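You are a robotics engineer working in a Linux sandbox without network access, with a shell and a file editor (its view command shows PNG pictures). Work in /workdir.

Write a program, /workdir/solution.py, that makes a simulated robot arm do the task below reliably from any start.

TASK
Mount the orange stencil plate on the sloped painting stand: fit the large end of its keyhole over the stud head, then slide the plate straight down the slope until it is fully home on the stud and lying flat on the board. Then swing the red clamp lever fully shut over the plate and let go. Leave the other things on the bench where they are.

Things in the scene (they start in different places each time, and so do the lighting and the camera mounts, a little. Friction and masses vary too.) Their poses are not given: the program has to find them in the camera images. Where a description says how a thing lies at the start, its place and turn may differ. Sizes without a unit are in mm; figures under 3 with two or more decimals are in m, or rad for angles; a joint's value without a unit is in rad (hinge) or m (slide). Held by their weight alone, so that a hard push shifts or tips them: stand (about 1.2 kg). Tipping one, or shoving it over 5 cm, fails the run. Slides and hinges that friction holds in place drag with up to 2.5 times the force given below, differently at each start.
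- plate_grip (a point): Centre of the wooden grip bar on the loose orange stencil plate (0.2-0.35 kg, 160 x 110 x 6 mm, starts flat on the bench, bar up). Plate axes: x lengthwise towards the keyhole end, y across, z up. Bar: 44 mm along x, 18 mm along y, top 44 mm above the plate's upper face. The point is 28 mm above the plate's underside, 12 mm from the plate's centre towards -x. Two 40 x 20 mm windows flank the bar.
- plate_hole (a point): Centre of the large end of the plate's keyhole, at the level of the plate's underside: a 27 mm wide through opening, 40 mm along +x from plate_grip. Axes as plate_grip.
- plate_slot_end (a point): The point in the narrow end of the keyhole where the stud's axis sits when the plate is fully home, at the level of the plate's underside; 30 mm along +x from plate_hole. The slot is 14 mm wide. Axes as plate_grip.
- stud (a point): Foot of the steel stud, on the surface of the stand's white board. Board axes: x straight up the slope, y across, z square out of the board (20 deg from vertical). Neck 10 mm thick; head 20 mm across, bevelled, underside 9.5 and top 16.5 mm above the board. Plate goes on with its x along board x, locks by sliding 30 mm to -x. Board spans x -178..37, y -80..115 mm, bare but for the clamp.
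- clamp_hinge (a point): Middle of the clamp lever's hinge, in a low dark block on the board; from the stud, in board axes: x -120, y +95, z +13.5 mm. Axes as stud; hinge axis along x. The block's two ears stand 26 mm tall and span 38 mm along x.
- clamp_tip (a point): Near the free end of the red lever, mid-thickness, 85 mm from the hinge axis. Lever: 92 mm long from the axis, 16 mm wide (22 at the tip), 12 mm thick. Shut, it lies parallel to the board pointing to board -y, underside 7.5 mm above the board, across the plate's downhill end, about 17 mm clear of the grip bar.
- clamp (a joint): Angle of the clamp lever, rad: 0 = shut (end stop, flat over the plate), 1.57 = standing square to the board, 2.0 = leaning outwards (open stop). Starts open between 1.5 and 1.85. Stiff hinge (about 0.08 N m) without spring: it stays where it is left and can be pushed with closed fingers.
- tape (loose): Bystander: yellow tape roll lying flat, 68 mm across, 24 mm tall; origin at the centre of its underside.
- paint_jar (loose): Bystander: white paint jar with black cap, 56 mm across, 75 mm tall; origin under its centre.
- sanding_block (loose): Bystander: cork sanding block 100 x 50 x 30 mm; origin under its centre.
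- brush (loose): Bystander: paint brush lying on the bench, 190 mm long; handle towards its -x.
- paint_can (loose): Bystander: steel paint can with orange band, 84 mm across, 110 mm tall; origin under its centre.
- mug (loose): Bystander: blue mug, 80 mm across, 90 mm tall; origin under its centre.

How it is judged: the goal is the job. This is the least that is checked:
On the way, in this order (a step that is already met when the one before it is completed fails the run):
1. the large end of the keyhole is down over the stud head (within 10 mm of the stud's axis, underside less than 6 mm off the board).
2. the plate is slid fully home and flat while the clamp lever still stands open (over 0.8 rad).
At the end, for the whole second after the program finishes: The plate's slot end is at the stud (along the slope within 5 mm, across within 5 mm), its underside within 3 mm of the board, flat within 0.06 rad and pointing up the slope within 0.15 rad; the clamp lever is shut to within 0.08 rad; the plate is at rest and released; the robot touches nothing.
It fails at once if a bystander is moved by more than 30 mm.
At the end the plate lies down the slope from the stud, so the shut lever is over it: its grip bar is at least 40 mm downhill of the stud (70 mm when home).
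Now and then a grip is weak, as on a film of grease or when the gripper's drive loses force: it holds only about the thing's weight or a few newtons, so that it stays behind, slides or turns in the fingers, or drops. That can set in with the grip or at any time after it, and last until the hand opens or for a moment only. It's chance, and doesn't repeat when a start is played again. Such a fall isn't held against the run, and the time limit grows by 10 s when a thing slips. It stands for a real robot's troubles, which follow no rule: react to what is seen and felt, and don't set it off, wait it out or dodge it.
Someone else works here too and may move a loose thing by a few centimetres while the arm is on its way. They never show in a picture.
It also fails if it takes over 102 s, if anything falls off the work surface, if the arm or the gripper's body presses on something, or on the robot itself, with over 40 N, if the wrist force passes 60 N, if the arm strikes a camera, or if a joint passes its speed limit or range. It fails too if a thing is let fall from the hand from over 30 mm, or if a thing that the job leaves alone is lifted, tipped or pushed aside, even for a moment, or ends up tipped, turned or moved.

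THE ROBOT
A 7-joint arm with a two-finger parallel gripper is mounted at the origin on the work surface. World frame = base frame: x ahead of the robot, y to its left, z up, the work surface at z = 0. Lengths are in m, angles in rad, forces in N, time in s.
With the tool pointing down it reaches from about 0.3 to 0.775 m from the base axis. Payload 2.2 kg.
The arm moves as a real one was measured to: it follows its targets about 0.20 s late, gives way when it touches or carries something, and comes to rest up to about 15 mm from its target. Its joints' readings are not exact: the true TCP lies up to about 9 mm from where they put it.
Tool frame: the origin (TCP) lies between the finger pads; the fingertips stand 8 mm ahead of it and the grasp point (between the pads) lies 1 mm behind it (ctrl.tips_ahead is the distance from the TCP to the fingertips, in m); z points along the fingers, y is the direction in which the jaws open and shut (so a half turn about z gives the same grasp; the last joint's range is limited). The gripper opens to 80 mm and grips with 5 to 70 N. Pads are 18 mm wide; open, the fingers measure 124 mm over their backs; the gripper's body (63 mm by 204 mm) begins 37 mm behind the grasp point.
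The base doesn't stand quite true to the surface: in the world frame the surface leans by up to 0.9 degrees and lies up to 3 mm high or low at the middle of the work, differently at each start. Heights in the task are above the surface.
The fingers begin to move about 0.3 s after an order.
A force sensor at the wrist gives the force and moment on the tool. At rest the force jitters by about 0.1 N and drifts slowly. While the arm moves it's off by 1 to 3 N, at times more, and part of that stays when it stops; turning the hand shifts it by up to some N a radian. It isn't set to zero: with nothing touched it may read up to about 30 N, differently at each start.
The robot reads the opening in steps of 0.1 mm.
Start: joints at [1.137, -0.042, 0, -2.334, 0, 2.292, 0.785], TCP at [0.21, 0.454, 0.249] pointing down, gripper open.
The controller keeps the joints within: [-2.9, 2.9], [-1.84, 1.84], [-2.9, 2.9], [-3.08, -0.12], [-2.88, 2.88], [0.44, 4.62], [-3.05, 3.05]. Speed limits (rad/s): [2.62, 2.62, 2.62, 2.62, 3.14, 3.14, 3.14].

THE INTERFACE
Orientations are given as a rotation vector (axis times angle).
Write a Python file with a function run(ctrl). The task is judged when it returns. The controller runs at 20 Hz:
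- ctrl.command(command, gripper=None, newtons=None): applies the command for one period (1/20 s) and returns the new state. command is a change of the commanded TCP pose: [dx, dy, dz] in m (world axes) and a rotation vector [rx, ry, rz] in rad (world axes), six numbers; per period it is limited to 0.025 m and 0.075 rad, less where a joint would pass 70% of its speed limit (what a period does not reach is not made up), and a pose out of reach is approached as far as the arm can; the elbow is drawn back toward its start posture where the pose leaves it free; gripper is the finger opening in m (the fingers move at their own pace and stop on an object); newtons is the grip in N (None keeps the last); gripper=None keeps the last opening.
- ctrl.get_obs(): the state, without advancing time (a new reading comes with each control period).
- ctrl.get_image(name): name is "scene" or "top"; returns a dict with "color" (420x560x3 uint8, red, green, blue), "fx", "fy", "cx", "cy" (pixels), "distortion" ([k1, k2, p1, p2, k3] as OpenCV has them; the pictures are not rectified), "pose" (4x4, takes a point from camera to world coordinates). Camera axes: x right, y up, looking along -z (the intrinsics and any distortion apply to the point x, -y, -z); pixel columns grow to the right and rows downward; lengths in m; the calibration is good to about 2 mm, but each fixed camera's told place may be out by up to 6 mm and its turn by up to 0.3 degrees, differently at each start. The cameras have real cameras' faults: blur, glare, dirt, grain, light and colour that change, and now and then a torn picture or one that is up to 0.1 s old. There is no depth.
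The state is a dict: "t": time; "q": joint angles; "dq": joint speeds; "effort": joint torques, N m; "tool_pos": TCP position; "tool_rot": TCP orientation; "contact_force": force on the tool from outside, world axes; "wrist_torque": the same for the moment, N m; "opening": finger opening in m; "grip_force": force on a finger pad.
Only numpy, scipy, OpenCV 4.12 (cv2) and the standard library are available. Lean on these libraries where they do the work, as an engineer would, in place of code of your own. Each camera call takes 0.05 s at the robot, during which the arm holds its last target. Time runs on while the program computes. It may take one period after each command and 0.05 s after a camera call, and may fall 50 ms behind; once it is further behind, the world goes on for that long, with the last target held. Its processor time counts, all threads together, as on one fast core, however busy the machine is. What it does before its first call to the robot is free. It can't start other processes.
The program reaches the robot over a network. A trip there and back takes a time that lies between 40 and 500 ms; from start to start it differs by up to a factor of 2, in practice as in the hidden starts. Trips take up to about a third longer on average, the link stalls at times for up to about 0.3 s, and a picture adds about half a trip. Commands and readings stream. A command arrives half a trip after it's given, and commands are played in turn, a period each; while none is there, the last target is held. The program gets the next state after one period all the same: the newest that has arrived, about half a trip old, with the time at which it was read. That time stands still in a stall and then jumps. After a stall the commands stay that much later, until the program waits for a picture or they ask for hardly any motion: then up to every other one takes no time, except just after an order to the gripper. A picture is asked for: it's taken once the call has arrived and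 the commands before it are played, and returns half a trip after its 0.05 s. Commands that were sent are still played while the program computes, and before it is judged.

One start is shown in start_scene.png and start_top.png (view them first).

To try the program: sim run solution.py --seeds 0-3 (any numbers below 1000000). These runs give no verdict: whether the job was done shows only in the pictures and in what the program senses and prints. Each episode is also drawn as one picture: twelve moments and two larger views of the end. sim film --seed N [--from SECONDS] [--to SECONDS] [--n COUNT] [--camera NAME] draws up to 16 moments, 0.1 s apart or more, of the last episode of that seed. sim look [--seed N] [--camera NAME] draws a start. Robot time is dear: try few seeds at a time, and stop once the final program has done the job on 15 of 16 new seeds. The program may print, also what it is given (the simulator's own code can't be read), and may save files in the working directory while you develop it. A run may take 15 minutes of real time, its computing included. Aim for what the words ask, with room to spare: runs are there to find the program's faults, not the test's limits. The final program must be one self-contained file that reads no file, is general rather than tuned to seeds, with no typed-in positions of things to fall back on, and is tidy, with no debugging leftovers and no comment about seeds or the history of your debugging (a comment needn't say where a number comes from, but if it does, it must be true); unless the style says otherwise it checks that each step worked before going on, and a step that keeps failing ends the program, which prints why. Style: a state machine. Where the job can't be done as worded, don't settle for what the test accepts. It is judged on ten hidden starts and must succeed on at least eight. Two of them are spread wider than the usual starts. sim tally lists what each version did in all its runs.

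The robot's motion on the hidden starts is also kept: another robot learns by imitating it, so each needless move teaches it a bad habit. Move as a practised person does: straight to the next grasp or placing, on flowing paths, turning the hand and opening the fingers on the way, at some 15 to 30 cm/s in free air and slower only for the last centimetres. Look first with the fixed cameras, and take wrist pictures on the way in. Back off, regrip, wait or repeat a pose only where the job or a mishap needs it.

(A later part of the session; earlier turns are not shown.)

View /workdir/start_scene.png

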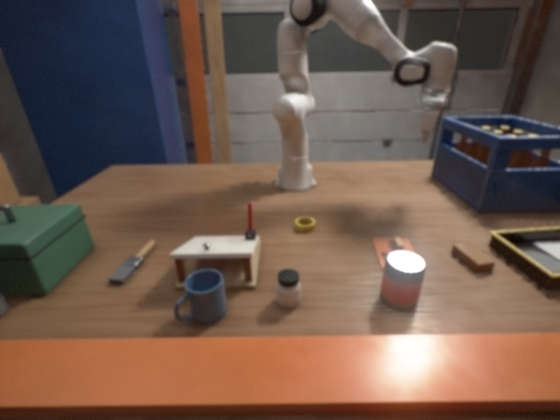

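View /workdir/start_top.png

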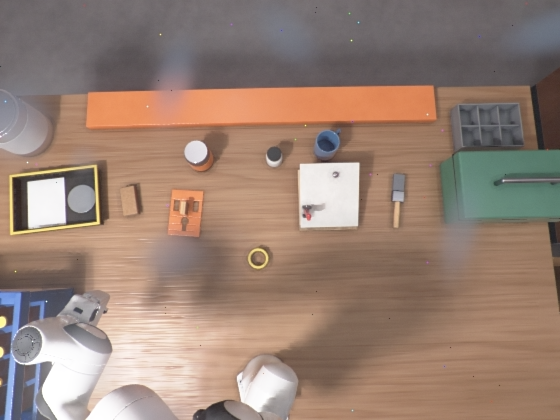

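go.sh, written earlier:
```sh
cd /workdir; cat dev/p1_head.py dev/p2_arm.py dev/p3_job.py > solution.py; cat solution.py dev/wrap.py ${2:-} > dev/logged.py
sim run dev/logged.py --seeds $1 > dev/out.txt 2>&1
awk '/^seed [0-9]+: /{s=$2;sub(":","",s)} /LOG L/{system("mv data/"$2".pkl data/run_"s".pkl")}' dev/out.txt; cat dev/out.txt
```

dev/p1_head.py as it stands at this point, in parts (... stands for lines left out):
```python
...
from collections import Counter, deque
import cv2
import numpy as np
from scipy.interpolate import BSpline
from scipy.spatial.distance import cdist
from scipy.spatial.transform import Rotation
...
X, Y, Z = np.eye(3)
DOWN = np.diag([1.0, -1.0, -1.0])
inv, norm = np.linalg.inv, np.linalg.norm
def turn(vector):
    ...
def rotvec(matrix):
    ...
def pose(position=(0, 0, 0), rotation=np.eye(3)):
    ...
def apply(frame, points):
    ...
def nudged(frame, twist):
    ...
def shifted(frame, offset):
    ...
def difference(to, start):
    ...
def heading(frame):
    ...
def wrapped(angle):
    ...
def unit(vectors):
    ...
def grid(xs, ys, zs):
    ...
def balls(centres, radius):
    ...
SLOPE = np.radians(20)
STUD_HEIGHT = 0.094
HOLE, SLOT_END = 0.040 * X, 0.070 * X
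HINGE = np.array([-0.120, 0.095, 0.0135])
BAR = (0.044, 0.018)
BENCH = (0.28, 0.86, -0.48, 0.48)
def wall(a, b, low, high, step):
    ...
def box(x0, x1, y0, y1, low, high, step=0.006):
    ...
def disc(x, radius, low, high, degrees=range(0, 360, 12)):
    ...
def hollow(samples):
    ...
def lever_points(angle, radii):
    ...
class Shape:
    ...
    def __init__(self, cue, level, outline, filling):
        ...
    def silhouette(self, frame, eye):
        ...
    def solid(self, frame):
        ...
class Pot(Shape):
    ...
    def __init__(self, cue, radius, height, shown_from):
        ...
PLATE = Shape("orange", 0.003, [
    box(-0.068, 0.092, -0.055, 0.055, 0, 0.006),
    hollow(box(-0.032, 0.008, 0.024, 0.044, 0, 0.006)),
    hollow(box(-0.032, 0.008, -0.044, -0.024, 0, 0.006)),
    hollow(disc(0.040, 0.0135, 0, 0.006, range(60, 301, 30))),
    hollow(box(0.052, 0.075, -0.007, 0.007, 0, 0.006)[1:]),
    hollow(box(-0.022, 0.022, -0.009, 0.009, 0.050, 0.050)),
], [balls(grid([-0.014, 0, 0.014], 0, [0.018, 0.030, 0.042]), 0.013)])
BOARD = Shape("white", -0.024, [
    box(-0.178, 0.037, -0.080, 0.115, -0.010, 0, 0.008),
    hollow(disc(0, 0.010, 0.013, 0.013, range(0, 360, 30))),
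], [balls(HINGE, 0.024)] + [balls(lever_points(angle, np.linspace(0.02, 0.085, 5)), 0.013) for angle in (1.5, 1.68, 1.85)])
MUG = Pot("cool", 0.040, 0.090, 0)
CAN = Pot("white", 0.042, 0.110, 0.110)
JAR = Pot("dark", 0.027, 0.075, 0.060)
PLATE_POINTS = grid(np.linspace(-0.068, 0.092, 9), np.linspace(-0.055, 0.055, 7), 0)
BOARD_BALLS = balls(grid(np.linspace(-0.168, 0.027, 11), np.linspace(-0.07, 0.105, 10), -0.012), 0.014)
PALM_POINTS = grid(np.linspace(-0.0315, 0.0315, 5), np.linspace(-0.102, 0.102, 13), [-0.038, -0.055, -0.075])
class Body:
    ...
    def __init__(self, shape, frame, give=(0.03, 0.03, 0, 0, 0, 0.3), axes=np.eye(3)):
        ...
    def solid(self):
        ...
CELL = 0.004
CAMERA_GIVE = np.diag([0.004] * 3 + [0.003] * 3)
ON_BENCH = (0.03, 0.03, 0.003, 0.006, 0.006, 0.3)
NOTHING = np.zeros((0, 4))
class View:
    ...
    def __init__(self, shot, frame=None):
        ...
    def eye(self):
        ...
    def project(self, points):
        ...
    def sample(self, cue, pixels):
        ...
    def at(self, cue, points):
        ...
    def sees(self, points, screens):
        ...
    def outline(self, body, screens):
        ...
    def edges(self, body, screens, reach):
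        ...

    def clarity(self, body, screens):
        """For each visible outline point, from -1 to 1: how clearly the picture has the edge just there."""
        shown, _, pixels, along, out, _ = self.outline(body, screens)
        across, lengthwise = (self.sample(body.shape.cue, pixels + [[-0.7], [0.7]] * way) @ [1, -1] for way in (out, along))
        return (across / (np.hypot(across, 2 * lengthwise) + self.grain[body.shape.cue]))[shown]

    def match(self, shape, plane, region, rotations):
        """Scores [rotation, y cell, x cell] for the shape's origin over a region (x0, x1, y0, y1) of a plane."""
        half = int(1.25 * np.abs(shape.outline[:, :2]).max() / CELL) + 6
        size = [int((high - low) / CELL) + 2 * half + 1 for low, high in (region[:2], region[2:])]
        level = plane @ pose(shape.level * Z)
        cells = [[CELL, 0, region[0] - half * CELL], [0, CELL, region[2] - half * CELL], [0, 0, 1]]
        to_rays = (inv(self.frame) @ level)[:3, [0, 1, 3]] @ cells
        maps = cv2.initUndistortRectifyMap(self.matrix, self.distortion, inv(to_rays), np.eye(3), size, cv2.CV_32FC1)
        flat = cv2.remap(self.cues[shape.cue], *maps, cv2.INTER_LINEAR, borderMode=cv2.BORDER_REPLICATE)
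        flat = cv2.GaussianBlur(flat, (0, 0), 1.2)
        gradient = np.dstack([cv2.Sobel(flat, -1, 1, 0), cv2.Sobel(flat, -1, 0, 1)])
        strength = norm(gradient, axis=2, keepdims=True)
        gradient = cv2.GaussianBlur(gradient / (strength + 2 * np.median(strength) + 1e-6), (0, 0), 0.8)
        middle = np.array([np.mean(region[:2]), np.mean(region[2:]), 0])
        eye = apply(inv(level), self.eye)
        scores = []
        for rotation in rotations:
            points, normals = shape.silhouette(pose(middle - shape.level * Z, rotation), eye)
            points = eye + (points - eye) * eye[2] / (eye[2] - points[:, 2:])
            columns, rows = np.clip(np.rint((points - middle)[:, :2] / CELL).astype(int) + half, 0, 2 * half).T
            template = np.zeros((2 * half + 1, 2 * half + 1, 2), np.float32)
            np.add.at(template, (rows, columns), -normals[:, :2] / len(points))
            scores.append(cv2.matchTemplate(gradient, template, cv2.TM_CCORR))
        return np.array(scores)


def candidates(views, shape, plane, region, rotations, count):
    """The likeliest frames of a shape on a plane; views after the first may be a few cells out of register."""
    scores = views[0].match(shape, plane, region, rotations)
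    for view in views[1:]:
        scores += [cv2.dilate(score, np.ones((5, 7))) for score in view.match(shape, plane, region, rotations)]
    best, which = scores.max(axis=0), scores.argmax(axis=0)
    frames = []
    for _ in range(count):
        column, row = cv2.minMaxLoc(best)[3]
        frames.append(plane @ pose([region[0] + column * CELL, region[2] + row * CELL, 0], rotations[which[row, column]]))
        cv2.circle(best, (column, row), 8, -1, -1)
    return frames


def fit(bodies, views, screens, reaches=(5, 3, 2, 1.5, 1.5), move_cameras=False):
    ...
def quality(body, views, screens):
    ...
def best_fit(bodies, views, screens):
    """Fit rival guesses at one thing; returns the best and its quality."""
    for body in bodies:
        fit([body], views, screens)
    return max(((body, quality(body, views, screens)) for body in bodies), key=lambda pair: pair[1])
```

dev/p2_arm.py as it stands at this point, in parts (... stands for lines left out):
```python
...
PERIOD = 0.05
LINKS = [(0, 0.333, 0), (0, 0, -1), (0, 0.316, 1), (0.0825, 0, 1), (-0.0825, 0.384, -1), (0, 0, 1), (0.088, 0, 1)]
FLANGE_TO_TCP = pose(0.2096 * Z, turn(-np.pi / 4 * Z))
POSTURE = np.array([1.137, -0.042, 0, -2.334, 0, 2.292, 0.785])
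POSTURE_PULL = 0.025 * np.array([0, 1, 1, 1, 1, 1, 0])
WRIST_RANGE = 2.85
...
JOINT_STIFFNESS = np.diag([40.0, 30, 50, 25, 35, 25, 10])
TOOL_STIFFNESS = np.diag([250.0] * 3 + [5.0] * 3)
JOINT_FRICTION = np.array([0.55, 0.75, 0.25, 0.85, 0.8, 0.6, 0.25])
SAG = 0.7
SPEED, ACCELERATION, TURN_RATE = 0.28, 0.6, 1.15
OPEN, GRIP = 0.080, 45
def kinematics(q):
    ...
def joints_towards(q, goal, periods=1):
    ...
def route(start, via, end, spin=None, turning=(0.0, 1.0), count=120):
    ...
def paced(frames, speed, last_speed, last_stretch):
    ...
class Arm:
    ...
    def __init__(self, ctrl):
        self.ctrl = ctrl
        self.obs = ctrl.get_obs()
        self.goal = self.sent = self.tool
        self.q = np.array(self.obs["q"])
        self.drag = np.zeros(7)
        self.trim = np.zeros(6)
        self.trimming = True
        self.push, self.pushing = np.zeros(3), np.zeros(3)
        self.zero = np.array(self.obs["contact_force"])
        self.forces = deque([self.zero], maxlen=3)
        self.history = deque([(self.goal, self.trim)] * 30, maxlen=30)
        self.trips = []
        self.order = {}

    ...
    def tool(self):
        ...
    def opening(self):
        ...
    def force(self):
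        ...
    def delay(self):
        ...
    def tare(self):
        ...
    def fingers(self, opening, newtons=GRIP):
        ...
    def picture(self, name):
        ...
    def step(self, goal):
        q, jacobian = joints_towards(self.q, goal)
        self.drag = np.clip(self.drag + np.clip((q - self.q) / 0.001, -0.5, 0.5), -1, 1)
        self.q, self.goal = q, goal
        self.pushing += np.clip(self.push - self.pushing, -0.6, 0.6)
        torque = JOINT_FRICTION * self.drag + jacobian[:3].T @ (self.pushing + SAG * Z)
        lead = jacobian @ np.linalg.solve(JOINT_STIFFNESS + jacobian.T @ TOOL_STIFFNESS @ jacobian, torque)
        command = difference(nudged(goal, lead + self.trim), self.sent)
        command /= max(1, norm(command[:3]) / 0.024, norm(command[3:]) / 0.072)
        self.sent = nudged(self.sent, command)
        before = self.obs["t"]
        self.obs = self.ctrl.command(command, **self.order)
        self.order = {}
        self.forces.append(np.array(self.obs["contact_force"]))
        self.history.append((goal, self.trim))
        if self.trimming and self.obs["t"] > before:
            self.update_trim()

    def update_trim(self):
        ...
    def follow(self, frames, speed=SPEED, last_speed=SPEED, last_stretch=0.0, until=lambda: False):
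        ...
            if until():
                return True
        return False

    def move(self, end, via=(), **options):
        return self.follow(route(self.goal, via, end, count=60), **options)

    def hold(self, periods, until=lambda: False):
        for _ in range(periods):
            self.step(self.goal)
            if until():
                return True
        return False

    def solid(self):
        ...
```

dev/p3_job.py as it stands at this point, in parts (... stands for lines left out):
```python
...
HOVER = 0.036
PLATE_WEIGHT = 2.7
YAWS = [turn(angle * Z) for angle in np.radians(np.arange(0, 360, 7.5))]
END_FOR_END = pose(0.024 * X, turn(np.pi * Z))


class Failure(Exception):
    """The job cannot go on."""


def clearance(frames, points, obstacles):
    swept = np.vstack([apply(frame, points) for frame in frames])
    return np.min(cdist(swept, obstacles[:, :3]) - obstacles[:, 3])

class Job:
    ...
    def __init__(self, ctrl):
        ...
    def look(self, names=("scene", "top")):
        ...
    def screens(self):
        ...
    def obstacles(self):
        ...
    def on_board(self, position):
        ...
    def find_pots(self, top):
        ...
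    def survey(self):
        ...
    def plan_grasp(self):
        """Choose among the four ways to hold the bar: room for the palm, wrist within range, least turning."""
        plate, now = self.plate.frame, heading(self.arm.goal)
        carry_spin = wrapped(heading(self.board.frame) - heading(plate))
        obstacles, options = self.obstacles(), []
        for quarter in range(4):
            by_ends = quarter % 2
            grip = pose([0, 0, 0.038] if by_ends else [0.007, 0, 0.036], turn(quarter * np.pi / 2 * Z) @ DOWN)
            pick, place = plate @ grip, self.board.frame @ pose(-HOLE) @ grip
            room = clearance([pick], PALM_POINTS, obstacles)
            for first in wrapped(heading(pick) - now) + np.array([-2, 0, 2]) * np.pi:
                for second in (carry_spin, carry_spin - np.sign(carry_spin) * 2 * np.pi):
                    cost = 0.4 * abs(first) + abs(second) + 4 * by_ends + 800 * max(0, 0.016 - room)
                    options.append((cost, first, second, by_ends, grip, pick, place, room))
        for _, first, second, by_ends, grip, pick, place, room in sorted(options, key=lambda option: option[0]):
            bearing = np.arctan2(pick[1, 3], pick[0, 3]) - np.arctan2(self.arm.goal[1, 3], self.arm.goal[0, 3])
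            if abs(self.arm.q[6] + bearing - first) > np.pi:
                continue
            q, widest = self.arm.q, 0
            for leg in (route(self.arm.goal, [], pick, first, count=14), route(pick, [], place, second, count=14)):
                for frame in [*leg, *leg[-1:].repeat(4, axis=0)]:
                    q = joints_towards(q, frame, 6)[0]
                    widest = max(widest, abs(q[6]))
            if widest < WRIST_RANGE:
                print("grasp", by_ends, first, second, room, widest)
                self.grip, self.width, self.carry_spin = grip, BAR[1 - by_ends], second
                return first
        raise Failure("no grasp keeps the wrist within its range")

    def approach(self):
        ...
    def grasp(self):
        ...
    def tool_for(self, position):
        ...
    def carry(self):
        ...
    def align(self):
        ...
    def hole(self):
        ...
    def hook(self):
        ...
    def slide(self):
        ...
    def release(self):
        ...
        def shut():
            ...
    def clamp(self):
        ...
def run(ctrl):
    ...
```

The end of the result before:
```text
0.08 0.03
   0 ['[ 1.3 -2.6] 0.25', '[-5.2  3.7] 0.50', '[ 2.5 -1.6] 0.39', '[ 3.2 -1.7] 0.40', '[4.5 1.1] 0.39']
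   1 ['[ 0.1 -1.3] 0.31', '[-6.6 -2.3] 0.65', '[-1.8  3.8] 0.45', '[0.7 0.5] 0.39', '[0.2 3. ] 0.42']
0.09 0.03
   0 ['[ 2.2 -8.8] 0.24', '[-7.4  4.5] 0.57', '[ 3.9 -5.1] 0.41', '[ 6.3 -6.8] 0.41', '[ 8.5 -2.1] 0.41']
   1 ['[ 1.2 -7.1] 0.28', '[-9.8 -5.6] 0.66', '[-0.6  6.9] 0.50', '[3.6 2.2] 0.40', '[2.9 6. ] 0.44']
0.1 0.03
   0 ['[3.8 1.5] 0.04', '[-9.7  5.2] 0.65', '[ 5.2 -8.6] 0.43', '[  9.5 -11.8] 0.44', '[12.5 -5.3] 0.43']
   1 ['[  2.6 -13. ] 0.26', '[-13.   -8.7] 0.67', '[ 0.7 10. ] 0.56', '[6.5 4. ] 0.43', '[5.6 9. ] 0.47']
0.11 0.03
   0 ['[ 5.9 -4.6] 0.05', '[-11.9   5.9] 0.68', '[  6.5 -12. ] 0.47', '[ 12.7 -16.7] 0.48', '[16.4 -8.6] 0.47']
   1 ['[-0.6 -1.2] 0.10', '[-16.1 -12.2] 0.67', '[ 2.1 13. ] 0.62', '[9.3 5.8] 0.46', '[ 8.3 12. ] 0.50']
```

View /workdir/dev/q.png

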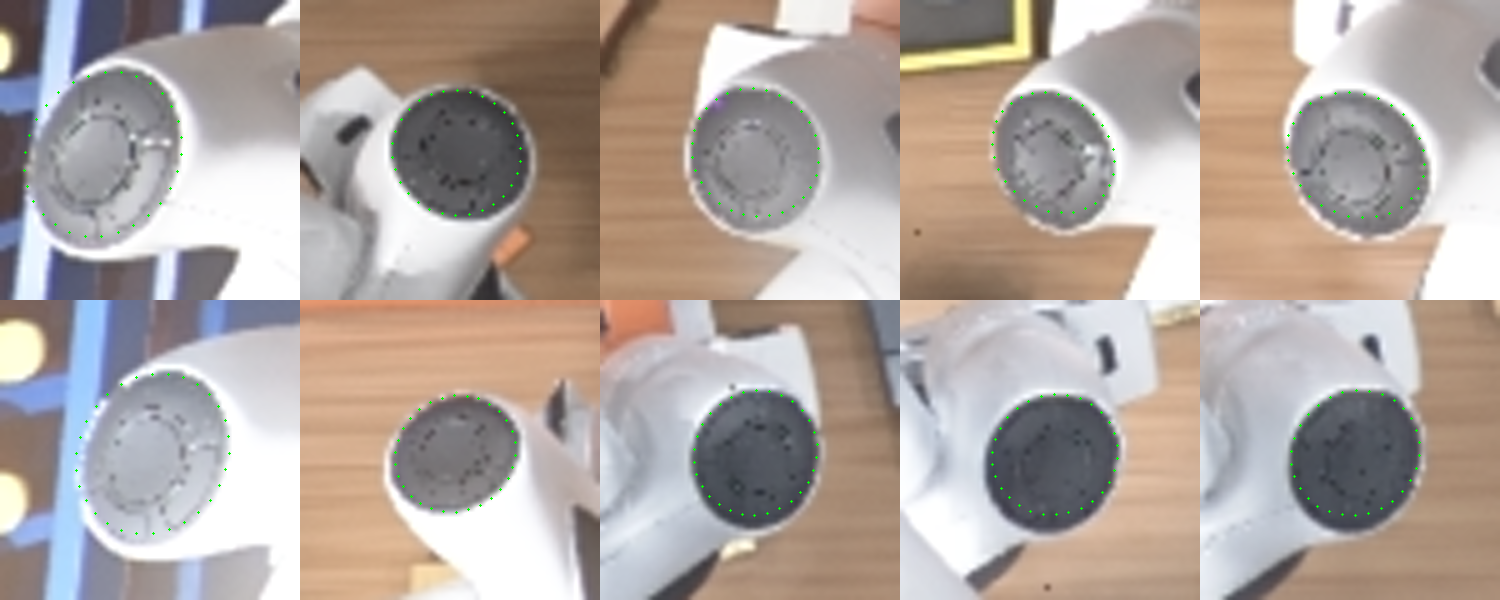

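```bash
cd /workdir; python - <<'E'
s=open('dev/p1_head.py').read()
s=s.replace('''    def match(self, shape, plane, region, rotations):''','''    def clear_of(self, screens):
        """A mask of the picture: 0 where one of the balls is in the way, else 1."""
        mask = np.ones_like(self.cues["white"])
        if len(screens):
            depths = apply(inv(self.frame), screens[:, :3])[:, 2]
            pixels = self.project(np.ascontiguousarray(screens[:, :3]))[0].clip(-2000, 2000)
            for pixel, radius in zip(pixels, screens[:, 3] / np.maximum(depths, 0.1) * self.matrix[0, 0]):
                cv2.circle(mask, np.rint(pixel).astype(int).tolist(), int(radius) + 1, 0, -1)
        return mask

    def match(self, shape, plane, region, rotations, screens):''')
s=s.replace('''        gradient = cv2.GaussianBlur(gradient / (strength + 2 * np.median(strength) + 1e-6), (0, 0), 0.8)
''','''        gradient *= cv2.remap(self.clear_of(screens), *maps, cv2.INTER_LINEAR)[..., None]
        gradient = cv2.GaussianBlur(gradient / (strength + 2 * np.median(strength) + 1e-6), (0, 0), 0.8)
''')
s=s.replace("def candidates(views, shape, plane, region, rotations, count):","def candidates(views, shape, plane, region, rotations, count, screens=NOTHING):").replace("match(shape, plane, region, rotations)","match(shape, plane, region, rotations, screens)")
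s=s.replace('''    return max(((body, quality(body, views, screens)) for body in bodies), key=lambda pair: pair[1])
''','''    return max(((body, quality(body, views, screens)) for body in bodies), key=lambda pair: pair[1])


def lever_angle(scene, board):
    """The angle at which the scene picture shows a red ridge running out from the hinge."""
    angles, radii = np.arange(-0.1, 2.1, 0.02), np.linspace(0.03, 0.08, 11)
    points = np.array([[lever_points(angle, radii) + side * np.array([0, np.sin(angle), np.cos(angle)])
                        for side in (0, -0.012, 0.012)] for angle in angles])
    redness = scene.at("red", apply(board, points)).reshape(points.shape[:3])
    return angles[np.argmax(redness.mean(axis=2) @ [1, -0.5, -0.5])]
''')
open('dev/p1_head.py','w').write(s)
s=open('dev/p2_arm.py').read()
s=s.replace('''    def hold(self''','''    def brake(self):
        """Run out smoothly after a route was ended early in free air."""
        rate = difference(self.goal, self.history[-2][0])
        for share in (0.8, 0.6, 0.4, 0.2):
            self.step(nudged(self.goal, share * rate))

    def hold(self''')
open('dev/p2_arm.py','w').write(s)
E
cat > dev/p3_job.py <<'E'
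# ---------------------------------------------------------------- the job

HOVER = 0.036
PLATE_WEIGHT = 2.7
NOSE_DOWN = 0.022  # A nose that is up would butt against the stud's head instead of passing under it.
SEATED = 0.007
LIGHT_GRIP = 12
TRIES = 5
END_FOR_END = pose(0.024 * X, turn(np.pi * Z))
HAND_POINTS = np.vstack([PALM_POINTS, grid(0, np.linspace(-0.05, 0.05, 5), [0.008, -0.015])])


class Failure(Exception):
    """The job cannot go on."""


def yaws(widest, step):
    return [turn(angle * Z) for angle in np.radians(np.arange(-widest, widest + 1, step))]


def around(reach):
    return (-reach, reach, -reach, reach)


def clearance(frames, points, obstacles):
    swept = np.vstack([apply(frame, points) for frame in frames])
    return np.min(cdist(swept, obstacles[:, :3]) - obstacles[:, 3])


def moved(body, was, distance, angle):
    change = difference(body.frame, was.frame)
    return norm(change[:3]) > distance or norm(change[3:]) > angle


class Job:
    """Each state does one step, checks it, and returns the state to go on with (None when the job is done)."""

    def __init__(self, ctrl):
        self.arm = Arm(ctrl)
        self.cameras = {}        # Camera frames, once they are brought into register.
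        self.board = self.plate = None
        self.pots = []
        self.lever = None        # The lever's angle as last seen.
        self.rest = None         # A free place on the bench: where the plate lay at first.
        self.grip = None         # The tool's planned frame on the plate.
        self.width = None        # The bar's width between the fingers.
        self.carry_spin = None
        self.in_hand = None      # The plate's frame relative to the tool's readings.
        self.swung = False       # Whether the plate has turned between the fingers.
        self.offset = np.zeros(3)  # The tool's readings less its place in the pictures, in board axes.
        self.visits = Counter()
        self.trouble = None

    def run(self):
        state = self.survey
        while state:
            self.visits[state.__name__] += 1
            if self.visits[state.__name__] > TRIES:
                raise Failure(f"'{state.__name__}' was tried {TRIES} times; the last trouble: {self.trouble}")
            state = state()

    def mishap(self, trouble, state):
        print(f"{self.arm.obs['t']:.1f} s: {trouble}")
        self.trouble = trouble
        return state

    # ---- seeing

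    def view(self, name):
        return View(self.arm.picture(name), self.cameras.get(name))

    def look(self):
        scene = self.view("scene")
        return [self.view("top"), scene]

    def screens(self):
        return np.vstack([self.arm.solid(), self.board.solid()] + [pot.solid() for pot in self.pots])

    def find_pots(self, top):
        """The bystanders that are tall enough to meet the hand."""
        self.pots = []
        for shape in (MUG, CAN, JAR):
            frames = candidates([top], shape, pose(), BENCH, [np.eye(3)], 4)
            guesses = [Body(shape, frame) for frame in frames
                       if all(norm(difference(frame, pot.frame)[:2]) > 0.06 for pot in self.pots)]
            if shape is MUG:
                inside = grid([-0.02, 0, 0.02], [-0.02, 0, 0.02], 0.045)
                guesses = [max(guesses, key=lambda guess: top.at("cool", apply(guess.frame, inside)).mean())]
            if guesses:
                self.pots.append(best_fit(guesses, [top], NOTHING)[0])

    def find_plate(self, views, plane, region, rotations, count=2):
        screens = self.screens()
        frames = candidates(views, PLATE, plane, region, rotations, count, self.arm.solid())
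        guesses = [Body(PLATE, frame @ flip, ON_BENCH, plane[:3, :3]) for frame in frames for flip in (pose(), END_FOR_END)]
        return best_fit(guesses, views, screens)

    def find_fallen_plate(self, views):
        """The plate may lie on the bench, lie on the board, or lean on something."""
        screens = self.screens()
        found = [self.find_plate(views, pose(), BENCH, yaws(180, 7.5)),
                 self.find_plate(views, self.board.frame, (-0.25, 0.08, -0.14, 0.17), yaws(180, 7.5))]
        flat, seen = max(found, key=lambda pair: pair[1])
        if seen < 0.62:
            ray = views[0].eye - flat.frame[:3, 3]
            guesses = [Body(PLATE, pose(flat.frame[:3, 3] + ray / ray[2] * (height - flat.frame[2, 3]),
                                        turn(lean) @ turn(heading(flat.frame) * Z)), (0.02,) * 3 + (0.2,) * 3)
                       for height in (0.012, 0.03, 0.055, 0.08) for lean in (0 * X, -0.25 * Y, 0.25 * Y, -0.25 * X, 0.25 * X)]
            leaning, leaning_seen = best_fit(guesses, views, screens)
            if leaning_seen > seen + 0.03:
                return leaning, leaning_seen
        return flat, seen

    def follow_pots(self, top):
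        """Keep up with bystanders that someone has moved."""
        screens = self.arm.solid()
        for index, pot in enumerate(self.pots):
            clarity = top.clarity(pot, screens)
            if len(clarity) > 8 and clarity.mean() < 0.25:
                frames = candidates([top], pot.shape, pot.frame, around(0.06), [np.eye(3)], 1, screens)
                found, seen = best_fit([Body(pot.shape, frames[0])], [top], screens)
                if seen > 0.35:
                    self.pots[index] = found

    def follow_board(self, views, plate):
        """Keep up with the stand if it has been shifted; the plate at the given frame hides part of it."""
        cover = balls(apply(plate, PLATE_POINTS), 0.016)
        screens = np.vstack([self.arm.solid(), cover] + [pot.solid() for pot in self.pots])
        before = quality(self.board, views, screens)
        starts = [self.board.frame]
        if before < 0.3:
            starts += [shifted(self.board.frame, step) for step in grid([-0.03, 0, 0.03], [-0.03, 0, 0.03], 0)]
        found, seen = best_fit([Body(BOARD, frame, (0.02, 0.02, 0, 0, 0, 0.1)) for frame in starts], views, screens)
        print("board", before, seen, difference(found.frame, self.board.frame))
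        if moved(found, self.board, 0.0025, 0.03) and seen > max(before + 0.04, 0.4):
            self.board = found

    # ---- geometry of the job

    @property
    def axes(self):
        return self.board.frame[:3, :3]

    def obstacles(self):
        board = balls(apply(self.board.frame, BOARD_BALLS[:, :3]), BOARD_BALLS[:, 3])
        return np.vstack([board, self.board.solid()] + [pot.solid() for pot in self.pots])

    def hole(self):
        """Where the large hole of the plate in the hand is, in the board's frame."""
        return apply(inv(self.board.frame) @ self.arm.tool @ self.in_hand, HOLE)

    def tool_for(self, hole):
        """The tool's frame that puts the large hole at a place in the board's frame."""
        return self.board.frame @ pose(hole, turn(NOSE_DOWN * Y)) @ pose(-HOLE) @ inv(self.in_hand)

    def tcp_for(self, x, y, z):
        """The tool's reading that puts the TCP at a place in the board's frame."""
        return apply(self.board.frame, self.offset + [x, y, z])

    def on_stud(self, plate):
        """Whether a plate lies flat on the board with the stud somewhere in its keyhole."""
        on_board = inv(plate) @ self.board.frame
        x, y, z = on_board[:3, 3]
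        return HOLE[0] - 0.009 < x < SLOT_END[0] + 0.005 and abs(y) < 0.009 and abs(z) < SEATED and on_board[2, 2] > 0.996

    def is_home(self, plate):
        on_board = inv(self.board.frame) @ plate
        miss = apply(on_board, SLOT_END)
        print("home", miss, heading(on_board))
        return self.on_stud(plate) and miss[0] < 0.0035 and abs(miss[1]) < 0.004 and abs(heading(on_board)) < 0.1

    def dropped(self):
        return self.arm.opening < self.width - 0.005

    def plan_grasp(self):
        """Choose how to hold the bar: room for the palm, wrist within range, least turning. Returns the turn to get there."""
        arm, plate = self.arm, self.plate.frame
        shortest = wrapped(heading(self.board.frame) - heading(plate))
        obstacles, options = self.obstacles(), []
        for quarter in range(4):
            by_ends = quarter % 2
            grip = pose([0, 0, 0.038] if by_ends else [0.005, 0, 0.036], turn(quarter * np.pi / 2 * Z) @ DOWN)
            cramp = max(0, 0.016 - clearance([plate @ grip], PALM_POINTS, obstacles))
            for first in wrapped(heading(plate @ grip) - heading(arm.goal)) + np.array([-2, 0, 2]) * np.pi:
                for second in (shortest, shortest - np.copysign(2 * np.pi, shortest)):
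                    options.append((0.4 * abs(first) + abs(second) + 4 * by_ends + 800 * cramp, first, second, grip, by_ends))
        for _, first, second, grip, by_ends in sorted(options, key=lambda option: option[0]):
            pick, place = plate @ grip, self.board.frame @ pose(-HOLE) @ grip
            swing = np.arctan2(pick[1, 3], pick[0, 3]) - np.arctan2(arm.goal[1, 3], arm.goal[0, 3])
            if abs(arm.q[6] + swing - first) > np.pi:
                continue
            stops = [arm.goal, pick, place, shifted(place, self.axes @ [-0.08, 0.16, 0.05])]
            q, widest = arm.q, 0
            for start, end, spin in zip(stops, stops[1:], (first, second, 0)):
                for frame in [*route(start, [], end, spin, count=12), end, end, end]:
                    q = joints_towards(q, frame, 6)[0]
                    widest = max(widest, abs(q[6]))
            if widest < max(WRIST_RANGE, abs(arm.q[6]) + 0.05):
                self.grip, self.width, self.carry_spin = grip, BAR[1 - by_ends], second
                print("grasp", by_ends, first, second, clearance([pick], PALM_POINTS, obstacles), widest)
                return first
        raise Failure("no grasp keeps the wrist within its range")

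    def arch(self, end, spin, points):
        """The lowest route that leaves and arrives along the fingers and keeps the points clear of the tall things."""
        start, obstacles = self.arm.goal, self.obstacles()

        def backed(frame, height):
            return frame[:3, 3] + frame[:3, 2] * (height - frame[2, 3]) / frame[2, 2]

        for height in np.arange(max(end[2, 3] + 0.04, min(start[2, 3] + 0.07, 0.2)), 0.34, 0.02):
            rising = height > start[2, 3] + 0.03
            via = [backed(start, (start[2, 3] + height) / 2), backed(start, height)] * int(rising) + [backed(end, height)]
            middle = (start[:2, 3] + end[:2, 3]) / 2
            if norm(middle) < 0.38 and norm(middle - end[:2, 3]) > 0.15:
                via.insert(-1, np.r_[unit(middle) * 0.42, max(height, start[2, 3])])
            path = route(start, via, end, spin, (0.15 * rising, 0.93))
            between = [frame for frame in path[::3]
                       if all(norm(apply(inv(stop), frame[:3, 3])[:2]) > 0.025 for stop in (start, end))]
            if not between or clearance(between, points, obstacles) > 0.02:
                break
        print("arch", height)
        return path

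    def let_go(self):
        """Open the fingers while the arm eases off whatever it was pressing on."""
        arm = self.arm
        arm.push = np.zeros(3)
        arm.fingers(self.width + 0.034)
        start, ease = arm.goal, difference(arm.tool, arm.goal)
        for share in np.linspace(0, 1, 7)[1:]:
            arm.step(nudged(start, share * ease))
        arm.trimming = True

    # ---- states

    def survey(self):
        """Find the stand, the tall bystanders and the plate, and bring the two cameras into register on them."""
        views = self.look()
        top, scene = views
        slants = [yaw @ turn(-SLOPE * Y) for yaw in yaws(48, 6)]
        frames = candidates([top], BOARD, pose(STUD_HEIGHT * Z), BENCH, slants, 2)
        self.board, seen = best_fit([Body(BOARD, frame, ON_BENCH) for frame in frames], [top], NOTHING)
        if seen < 0.45:
            return self.mishap("the stand is not to be seen", self.survey)
        self.find_pots(top)
        fit([self.board], views, self.screens(), (6, 4, 2), move_cameras=True)
        self.plate, seen = self.find_plate(views, pose(), BENCH, yaws(180, 7.5))
        if seen < 0.28:
            return self.mishap("the plate is not to be seen", self.survey)
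        fit([self.board, self.plate], views, self.screens(), (3, 2, 1.5), move_cameras=True)
        self.cameras = {"top": top.frame, "scene": scene.frame}
        self.rest = self.plate.frame
        self.lever = lever_angle(scene, self.board.frame)
        print("survey", seen, self.lever, self.board.frame[:3, 3], heading(self.board.frame), self.plate.frame[:3, 3], heading(self.plate.frame))
        return self.approach

    def approach(self):
        """Go to just above the bar and see that the plate still lies where it did."""
        arm = self.arm
        spin = self.plan_grasp()
        arm.fingers(min(OPEN, self.width + 0.044))
        arm.follow(self.arch(self.plate.frame @ pose(0.08 * Z) @ self.grip, spin, HAND_POINTS))
        views = self.look()
        self.follow_pots(views[0])
        before = quality(self.plate, views, self.screens())
        found, seen = self.find_plate(views[::-1], self.plate.frame, around(0.08), yaws(45, 7.5), 1)
        print("second", before, seen, difference(found.frame, self.plate.frame))
        if moved(found, self.plate, 0.005, 0.08) and seen > before + 0.06:
            self.plate = self.mishap("the plate has been moved", found)
        elif before < 0.12:
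            return self.mishap("the plate is no longer where it was", self.recover)
        return self.grasp if abs(self.plan_grasp()) < 0.7 else self.approach

    def grasp(self):
        """Come down around the bar and close on it."""
        arm = self.arm
        arm.tare()
        pick, up = self.plate.frame @ self.grip, self.plate.frame[:3, 2]
        path = route(arm.goal, [pick[:3, 3] + rise * up for rise in (0.065, 0.04)], pick, turning=(0, 0.6))
        closing = False

        def blocked():
            nonlocal closing
            if not closing and norm(arm.goal[:3, 3] - pick[:3, 3]) < 0.010:
                closing = True
                arm.fingers(0.0)
            return arm.force @ up > 8

        stopped = arm.follow(path, 0.18, 0.06, 0.028, blocked)
        stopped = stopped or arm.hold(40, lambda: blocked() or arm.opening < self.width + 0.001)
        if stopped and (arm.tool[:3, 3] - pick[:3, 3]) @ up > 0.010:
            return self.mishap("the fingers met something above the grasp", self.recover)
        arm.hold(2)
        print("grasped", difference(arm.tool, pick), arm.opening, arm.obs["grip_force"], arm.force)
        if abs(arm.opening - self.width) > 0.004:
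            return self.mishap("the fingers did not close on the bar", self.recover)
        self.in_hand, self.swung = inv(self.grip), False
        if self.on_stud(self.plate.frame):
            self.in_hand = inv(arm.tool) @ self.plate.frame
            arm.tare()
            return self.slide
        self.in_hand[:3, :3] = arm.tool[:3, :3].T @ self.plate.frame[:3, :3]
        return self.carry

    def carry(self):
        """Lift the plate and bring its large hole above the stud."""
        arm = self.arm
        arm.push = PLATE_WEIGHT * Z
        path = self.arch(self.tool_for(HOVER * Z), self.carry_spin, apply(self.in_hand, PLATE_POINTS))
        if arm.follow(path, SPEED, 0.06, 0.012, self.dropped) or arm.hold(2, self.dropped):
            arm.brake()
            return self.mishap("the plate slipped out of the fingers", self.recover)
        return self.align

    def align(self):
        """Measure how the plate sits in the hand, in the same pictures as the stand."""
        arm = self.arm
        scene, tool_then = self.view("scene"), arm.tool
        top, tool = self.view("top"), arm.tool
        if self.dropped():
            return self.mishap("the plate slipped out of the fingers", self.recover)
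        expected = tool @ self.in_hand
        self.follow_board([top, scene], expected)
        # The arm was still settling for the first picture: carry that camera along with the hand.
        scene.frame = tool @ inv(tool_then) @ scene.frame
        views, screens, axes = [top, scene], self.screens(), expected[:3, :3]
        shifts = grid([-0.009, 0.009], [-0.009, 0.009], -0.004)
        guesses = [Body(PLATE, expected @ pose(shift), (0.012, 0.012, 0.01, 0.006, 0.006, 0.02), axes) for shift in [0 * X, *shifts]]
        plate, seen = best_fit(guesses, views, screens)
        pivot = pose(self.grip[:3, 3])
        guesses = [Body(PLATE, plate.frame @ pivot @ pose(rotation=turn(angle * Y)) @ inv(pivot), (0.012, 0.006, 0.012, 0.006, 0.1, 0.02), axes)
                   for angle in (0.15, 0.33)]
        swung, swung_seen = best_fit(guesses, views, screens)
        angle = rotvec(axes.T @ swung.frame[:3, :3])[1]
        print("align", difference(inv(self.board.frame) @ plate.frame, inv(self.board.frame) @ expected), [round(quality(plate, [v], screens), 2) for v in views], seen, swung_seen, angle)
        self.swung = angle > 0.09 and swung_seen > seen + 0.03
        if self.swung:
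            print(f"the plate has swung by {angle:.2f} rad in the fingers; the board will turn it back")
            back = tool @ pose(rotation=turn(-angle * tool[:3, :3].T @ axes[:, 1])) @ inv(tool)
            plate, seen = Body(PLATE, back @ swung.frame), swung_seen
        if seen < 0.25:
            return self.mishap("the plate in the hand is not to be seen", self.align if self.visits["align"] % 2 else self.set_down)
        self.in_hand = inv(tool) @ plate.frame
        return self.hook

    def hook(self):
        """Lower the large hole over the stud's head until the plate is on the board."""
        arm, normal = self.arm, self.axes[:, 2]
        arm.tare()
        if self.swung:
            arm.fingers(0.0, LIGHT_GRIP)
        via = [self.tool_for(height * Z)[:3, 3] for height in (0.031, 0.024)]
        path = route(arm.goal, via, self.tool_for(-0.004 * Z), turning=(0, 0.4))

        def touching():
            arm.trimming = arm.trimming and arm.force @ normal < 1.5
            return self.dropped() or arm.force @ normal > (10 if self.swung else 3) or self.hole()[2] < 0.001

        if not arm.follow(path, 0.05, 0.028, 0.028, touching):
            arm.hold(arm.delay, touching)
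        arm.trimming = False
        arm.push = -1.0 * normal
        if self.hole()[2] > SEATED:
            arm.hold(arm.delay + 4, lambda: self.hole()[2] < SEATED)
        print("hook", self.hole(), arm.force @ self.axes)
        if self.dropped():
            return self.mishap("the plate slipped out of the fingers", self.recover)
        if self.hole()[2] > SEATED:
            return self.mishap("the plate rests on the stud's head", self.feel)
        return self.slide

    def feel(self):
        """Spiral outwards on the stud's head until the hole drops over it."""
        arm = self.arm
        top = self.hole()[2]
        angles = np.linspace(0, 6 * np.pi, 50)
        spiral = np.c_[np.cos(angles), np.sin(angles), 0 * angles] * (angles / angles[-1] * 0.012)[:, None] + (top - 0.002) * Z
        places = [self.tool_for(hole) for hole in spiral]
        path = route(arm.goal, [place[:3, 3] for place in places], places[-1])
        if arm.follow(path, 0.025, until=lambda: self.dropped() or self.hole()[2] < top - 0.0035):
            arm.move(self.tool_for(self.hole() * [1, 1, 0]), speed=0.03)
            arm.hold(arm.delay + 4, lambda: self.hole()[2] < SEATED)
        if self.dropped():
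            return self.mishap("the plate slipped out of the fingers", self.recover)
        if self.hole()[2] < SEATED:
            return self.slide
        arm.push = PLATE_WEIGHT * Z
        arm.fingers(0.0)
        arm.move(self.tool_for(HOVER * Z), speed=0.08)
        arm.trimming = True
        arm.hold(4)
        return self.mishap("the hole did not find the stud", self.align if self.visits["feel"] % 2 else self.set_down)

    def slide(self):
        """Draw the plate down the slope until the slot's end stops it."""
        arm, uphill = self.arm, self.axes[:, 0]
        arm.trimming = False
        arm.push = -1.0 * self.axes[:, 2]
        home = (HOLE - SLOT_END)[0]
        _, across, height = self.hole()
        end = self.tool_for([home - 0.012, across, height - 0.002])
        to_go = deque(maxlen=6)

        def stopped():
            if not to_go or arm.fresh:
                to_go.append(self.hole()[0] - home)
            pull = arm.force @ uphill
            return pull > 9 or to_go[-1] < 0.005 and (pull > 5 or pull > 2 and to_go[0] - to_go[-1] < 0.001)

        if not arm.move(end, speed=0.04, last_speed=0.02, last_stretch=0.02, until=stopped):
            arm.hold(arm.delay, stopped)
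        print("slide", self.hole(), arm.force @ self.axes)
        if self.dropped() or abs(to_go[-1]) > 0.007:
            return self.mishap(f"the slide ended {1000 * to_go[-1]:.0f} mm from home", self.recover)
        self.plate = Body(PLATE, self.board.frame @ pose(-SLOT_END))
        # The fingers are centred on the bar across their jaws only, so only there does it tell where they are.
        jaws = np.abs(self.grip[:3, 1])
        self.offset = (apply(inv(self.board.frame), arm.tool[:3, 3]) - self.grip[:3, 3] + SLOT_END) * (jaws + Z)
        self.let_go()
        return self.reach_over

    def reach_over(self):
        """Arch over the lever to its outer side, closing the fingers on the way, and check the plate from there."""
        arm = self.arm
        x, y, _ = HINGE
        outside = y + 0.035 - 0.092 * np.cos(np.clip(self.lever, 1.5, 2.0))
        rise = arm.goal[:3, 3] + self.axes[:, 2] * (0.10 - apply(inv(self.board.frame), arm.goal[:3, 3])[2])
        via = [rise, self.tcp_for(-0.085, 0.03, 0.14), self.tcp_for(x, outside, 0.15)]
        path = route(arm.goal, via, pose(self.tcp_for(x, outside, 0.088), arm.goal[:3, :3]))

        def close_when_clear():
            if apply(inv(self.board.frame), arm.goal[:3, 3])[2] > 0.075:
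                arm.fingers(0.0)

        arm.follow(path, 0.25, until=close_when_clear)
        views = [self.view("top")]
        if not self.sees_home(views):
            views = self.look()
            if not self.sees_home(views):
                return self.mishap("the plate is not home", self.recover)
        return self.clamp

    def sees_home(self, views):
        home = self.board.frame @ pose(-SLOT_END)
        self.follow_board(views, home)
        home = self.board.frame @ pose(-SLOT_END)
        guesses = [Body(PLATE, home @ pose(up * X), (0.01, 0.01, 0, 0, 0, 0.1), self.axes) for up in (0, 0.015, 0.03)]
        plate, seen = best_fit(guesses, views, self.screens())
        print("seen", seen)
        return seen > 0.35 and self.is_home(plate.frame)

    def clamp(self):
        """Sweep the lever over and press it onto its stop, then lift away and look at it."""
        arm, normal = self.arm, self.axes[:, 2]
        arm.tare()
        arm.trimming = False
        x = HINGE[0]
        via = [self.tcp_for(x, 0.09, 0.096), self.tcp_for(x, 0.027, 0.075), self.tcp_for(x, 0.023, 0.042)]
        path = route(arm.goal, via, pose(self.tcp_for(x, 0.023, 0.012), arm.goal[:3, :3]))

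        def pressed():
            return arm.force @ normal > 7

        felt = arm.follow(path, 0.15, 0.025, 0.03, pressed) or arm.hold(arm.delay, pressed)
        height = apply(inv(self.board.frame), arm.tool[:3, 3])[2] - self.offset[2]
        print("clamp", felt, apply(inv(self.board.frame), arm.tool[:3, 3]) - self.offset, arm.force @ self.axes)
        arm.move(shifted(arm.goal, 0.10 * normal))
        arm.trimming = True
        self.lever = lever_angle(self.view("scene"), self.board.frame)
        print("lever", self.lever)
        if self.lever < 0.15 and felt and height < 0.04:
            print("The plate is home and the lever is shut.")
            return None
        if self.lever > 0.3:
            self.offset[0] += 0.011 * self.visits["clamp"] * (-1) ** self.visits["clamp"]
        return self.mishap(f"the lever stands at {self.lever:.2f} rad", self.reach_over)

    def set_down(self):
        """Lay the plate back on the bench, for a fresh grasp."""
        arm = self.arm
        place = self.rest @ inv(self.in_hand)
        arm.follow(self.arch(shifted(place, 0.04 * Z), -self.carry_spin, apply(self.in_hand, PLATE_POINTS)), until=self.dropped)
        if not self.dropped():
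            arm.hold(arm.delay)
            arm.tare()
            arm.fingers(0.0, LIGHT_GRIP)
            arm.trimming = False
            arm.move(shifted(place, -0.02 * Z), speed=0.03, until=lambda: arm.force[2] > 8)
        return self.recover

    def recover(self):
        """Let go, lift clear and find the plate again; draw back further if the arm hides it."""
        arm = self.arm
        self.let_go()
        rise = np.clip(0.2 - arm.goal[2, 3], 0, 0.09)
        if rise > 0.01:
            arm.move(shifted(arm.goal, -rise * arm.goal[:3, 2]))
        views = self.look()
        plate, seen = self.find_fallen_plate(views)
        print("fallen", seen, [len(v.clarity(plate, self.screens())) for v in views])
        if seen < 0.45:
            back = np.r_[unit(arm.goal[:2, 3]) * 0.33, 0.28]
            arm.move(pose(back, turn(heading(arm.goal) * Z) @ DOWN), [np.r_[arm.goal[:2, 3], 0.28]])
            views = self.look()
            plate, seen = self.find_fallen_plate(views)
        print("fallen", seen, plate.frame[:3, 3], rotvec(plate.frame[:3, :3]))
        if seen < 0.28:
            return self.mishap("the plate is not to be seen", self.recover)
        if plate.frame[2, 2] < 0.75:
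            raise Failure("the plate leans too steeply to be grasped")
        self.plate = plate
        self.follow_pots(views[0])
        self.follow_board(views, plate.frame)
        return self.reach_over if self.is_home(plate.frame) else self.approach


def run(ctrl):
    try:
        Job(ctrl).run()
    except Failure as failure:
        print("Stopped:", failure)
E
python - <<'E'
s=open('/workdir/dev/p2_arm.py').read()
s=s.replace("        if self.trimming and self.obs[\"t\"] > before:","        self.fresh = self.obs[\"t\"] > before\n        if self.trimming and self.fresh:").replace("        self.goal = self.sent","        self.fresh = True\n        self.goal = self.sent")
open('/workdir/dev/p2_arm.py','w').write(s)
E
sed -i "s/'survey approach.*lift_off'/'survey approach grasp carry align hook feel slide reach_over clamp set_down recover'/" dev/wrap.py
bash dev/go.sh 0-3
```

```text
seed 0: ran (22.37 s, 0.74 s of it while the program computed)
  peaks (forces smoothed over 0.04 s; joint_speed as a share of its limit): {'wrist_N': 14.61, 'joint_speed': 0.45}
  printed:
    > 0.0 survey
    survey 0.7819420979408374 1.9000000000000004 [0.6246 0.1605 0.097 ] -0.24669596953195821 [ 0.498  -0.1702 -0.0028] -0.880029457783716
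    > 0.6 approach
    grasp 0 1.1245682036800115 0.6333334882517576 0.1034974596102909 2.12941129890947
    arch 0.2
    second 0.6531335872980832 0.6539363285577513 [ 0.0012 -0.0004  0.0012  0.0004  0.0014  0.0141]
    grasp 0 0.0 0.6333334882517576 0.1034974596102909 2.0388624503093107
    > 5.3 grasp
    grasped [ 0.0024 -0.0007  0.0003  0.0062 -0.0073 -0.0025] 0.017685 44.94434952735901 [0.4601 0.5622 0.7164]
    > 7.4 carry
    arch 0.1929616683695577
    > 10.1 align
    board 0.6200621814579771 0.5565590140639396 [-0.0027 -0.0005  0.     -0.      0.     -0.0178]
    align [-0.0002 -0.0008  0.0052  0.0001  0.005  -0.0171] [np.float64(0.71), np.float64(0.44)] 0.5466370897154628 0.5383888325219407 0.020739106035151098
    > 10.9 hook
    hook [ 0.0007 -0.0005 -0.    ] [-0.1318 -0.2854  0.1838]
    > 12.8 slide
    slide [-0.0292  0.0023 -0.0004] [4.4838 0.4946 3.5456]
    > 15.0 reach_over
    board 0.7394882636188596 0.7275233636632253 [-0.0007 -0.0004  0.     -0.     -0.     -0.0002]
    seen 0.7366799965421006
    home [-0.0001  0.0013  0.    ] 0.03164605129334805
    > 17.2 clamp
    clamp True [-0.1196  0.0283  0.0352] [-1.0311 -0.7988  7.2033]
    lever -0.06
    The plate is home and the lever is shut.
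    LOG L221282929
seed 1: ran (23.5 s, 0.8 s of it while the program computed)
  peaks (forces smoothed over 0.04 s; joint_speed as a share of its limit): {'wrist_N': 16.83, 'joint_speed': 0.65}
  printed:
    > 0.0 survey
    survey 0.7599363186353657 1.5000000000000002 [ 0.6346 -0.2187  0.0915] 0.22455300647409873 [ 0.6266  0.3054 -0.0037] -1.6223428178553885
    > 0.6 approach
    grasp 0 -2.759341155515058 1.8468958243294873 0.04737366421824926 2.75347190714162
    arch 0.2
    second 0.6859442265171241 0.6832912760024294 [-0.      0.0006 -0.0003  0.0021 -0.0007 -0.0095]
    grasp 0 0.0 1.8468958243294873 0.04737366421824926 2.837660188596725
    > 5.4 grasp
    grasped [ 0.0016 -0.0003  0.0011  0.0008 -0.0029 -0.0015] 0.017685 44.876670241355896 [-0.7141 -0.6622  1.3255]
    > 7.6 carry
    arch 0.32775960439825524
    > 11.5 align
    board 0.5593559946888637 0.5417150604301396 [ 0.0016  0.0003  0.     -0.      0.      0.0154]
    align [-0.0024  0.0108 -0.0002  0.003   0.0009  0.0015] [np.float64(0.68), np.float64(0.44)] 0.5363320595183094 0.5294319345591121 0.01277841827148233
    > 12.3 hook
    hook [ 0.0003  0.0003 -0.0007] [ 0.4498 -0.0897  0.2814]
    > 14.2 slide
    slide [-0.0295 -0.0022 -0.0038] [ 4.1811 -0.9621  2.5514]
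    > 16.4 reach_over
    board 0.6245761381170963 0.6256304927492607 [ 0.      0.0003  0.      0.     -0.     -0.0014]
    seen 0.7768618157562386
    home [-0.0006 -0.0017  0.    ] 0.015495655912963814
    > 18.5 clamp
    clamp True [-0.1229  0.0279  0.0338] [-2.4619  4.327   7.5379]
    lever -0.039999999999999994
    The plate is home and the lever is shut.
    LOG L221285854
seed 2: ran (29.22 s, 0.86 s of it while the program computed)
  peaks (forces smoothed over 0.04 s; joint_speed as a share of its limit): {'wrist_N': 12.98, 'joint_speed': 0.65}; upsets: ['plate was moved 19 mm at 4.5 s']
  printed:
    > 0.0 survey
    survey 0.7043807511184443 1.6600000000000001 [0.5854 0.2521 0.0936] -0.2047088363087073 [ 0.6281 -0.1939  0.0005] 1.7173157740665779
    > 0.8 approach
    grasp 1 -0.9904836017291538 4.361160696804301 0.05990794203813021 2.6167590277874466
    arch 0.2
    second 0.3628958652527114 0.6240303504792435 [ 0.0155 -0.0088 -0.0011  0.0002 -0.0012  0.0009]
    5.8 s: the plate has been moved
    grasp 1 3.1425351561461703 -1.9229671129666395 0.04589357506037713 2.7122372706749722
    > 5.8 approach
    grasp 1 3.1425351561461703 -1.9229671129666395 0.04589357506037713 2.7122372706749722
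    arch 0.1884878079687416
    second 0.5473522366201892 0.5504935077159333 [-0.0011 -0.0005 -0.0007  0.     -0.001   0.0004]
    grasp 1 0.0 -1.9229671129666395 0.04589357506037713 2.798112264095518
    > 10.7 grasp
    grasped [ 0.0004 -0.0012  0.0008 -0.0038 -0.      0.0014] 0.04374 44.99347150325775 [-0.6732 -0.2022  0.668 ]
    > 12.7 carry
    arch 0.19113553504415878
    > 16.1 align
    board 0.6806218294663373 0.6918758666190487 [ 0.0001 -0.0005  0.      0.     -0.      0.0061]
    align [-0.0022 -0.0005 -0.0019 -0.0021 -0.0017  0.0004] [np.float64(0.64), np.float64(0.46)] 0.5359050645318918 0.5420806022782572 -0.031460865227929895
    > 17.1 hook
    hook [0.0004 0.0029 0.0052] [-0.0828 -0.4149  3.1308]
    > 18.8 slide
    slide [-0.0308  0.0018  0.0046] [ 5.406  -0.5315  2.0887]
    > 21.3 reach_over
    board 0.6373377311186974 0.6359322996080652 [-0.0003  0.0002  0.     -0.     -0.     -0.001 ]
    seen 0.6935728369184879
    home [-0.0007  0.0013  0.    ] -0.003935052222572162
    > 23.6 clamp
    clamp True [-0.1227  0.0239  0.0248] [-1.2184 -3.0411  8.1466]
    lever -0.01999999999999999
    The plate is home and the lever is shut.
    LOG L221291103
seed 3: ran (23.08 s, 0.75 s of it while the program computed)
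  peaks (forces smoothed over 0.04 s; joint_speed as a share of its limit): {'wrist_N': 8.49, 'joint_speed': 0.26}; upsets: ['plate was moved 25 mm at 2.8 s']
  printed:
    > 0.0 survey
    survey 0.7457923000119902 1.5200000000000002 [ 0.6191 -0.2515  0.0927] 0.03738897381228521 [0.5873 0.2356 0.0047] 0.8169709332536709
    > 0.6 approach
    grasp 0 -0.31999945301215416 -0.7795819594413858 0.07046449842977397 0.7854031180184672
    arch 0.2
    second 0.2521853831127215 0.7074679738172701 [-0.0125  0.0211 -0.0001 -0.0002 -0.0018  0.0024]
    4.3 s: the plate has been moved
    grasp 0 0.0024486249096407064 -0.7820305843510265 0.09175007374951512 0.3749974802495696
    > 4.3 grasp
    grasped [ 0.0011  0.0002  0.0012  0.0033 -0.0004 -0.0027] 0.01782 44.60975110530853 [-0.4523  0.064   0.7826]
    > 6.5 carry
    arch 0.3090220792029542
    > 10.3 align
    board 0.5980599995045833 0.6008655092155919 [-0.0003  0.0011  0.     -0.     -0.      0.    ]
    align [ 0.0011  0.0029 -0.0119  0.0026  0.0027  0.0139] [np.float64(0.72), np.float64(0.48)] 0.5761860070404653 0.609884901777239 0.06881603448362061
    > 11.0 hook
    hook [ 0.0013 -0.0004  0.0008] [-0.3006  0.5129  2.4077]
    > 12.8 slide
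    slide [-0.0308 -0.0026  0.    ] [ 4.7096 -0.7489  1.5316]
    > 14.9 reach_over
    board 0.6247201279462938 0.6094894614828539 [-0.0005  0.0002  0.      0.     -0.      0.004 ]
    seen 0.7569720010773984
    home [-0.0014 -0.0021  0.    ] -0.015193199097107406
    > 17.4 clamp
    clamp True [-0.1223  0.0192  0.0155] [-3.2048  0.6127  8.1439]
    lever 1.3877787807814457e-17
    The plate is home and the lever is shut.
    LOG L221285529
seed 0 drawn, picture: /workdir/pics/film_23_0.png
seed 1 drawn, picture: /workdir/pics/film_23_1.png
seed 2 drawn, picture: /workdir/pics/film_23_2.png
seed 3 drawn, picture: /workdir/pics/film_23_3.png
4 run
```

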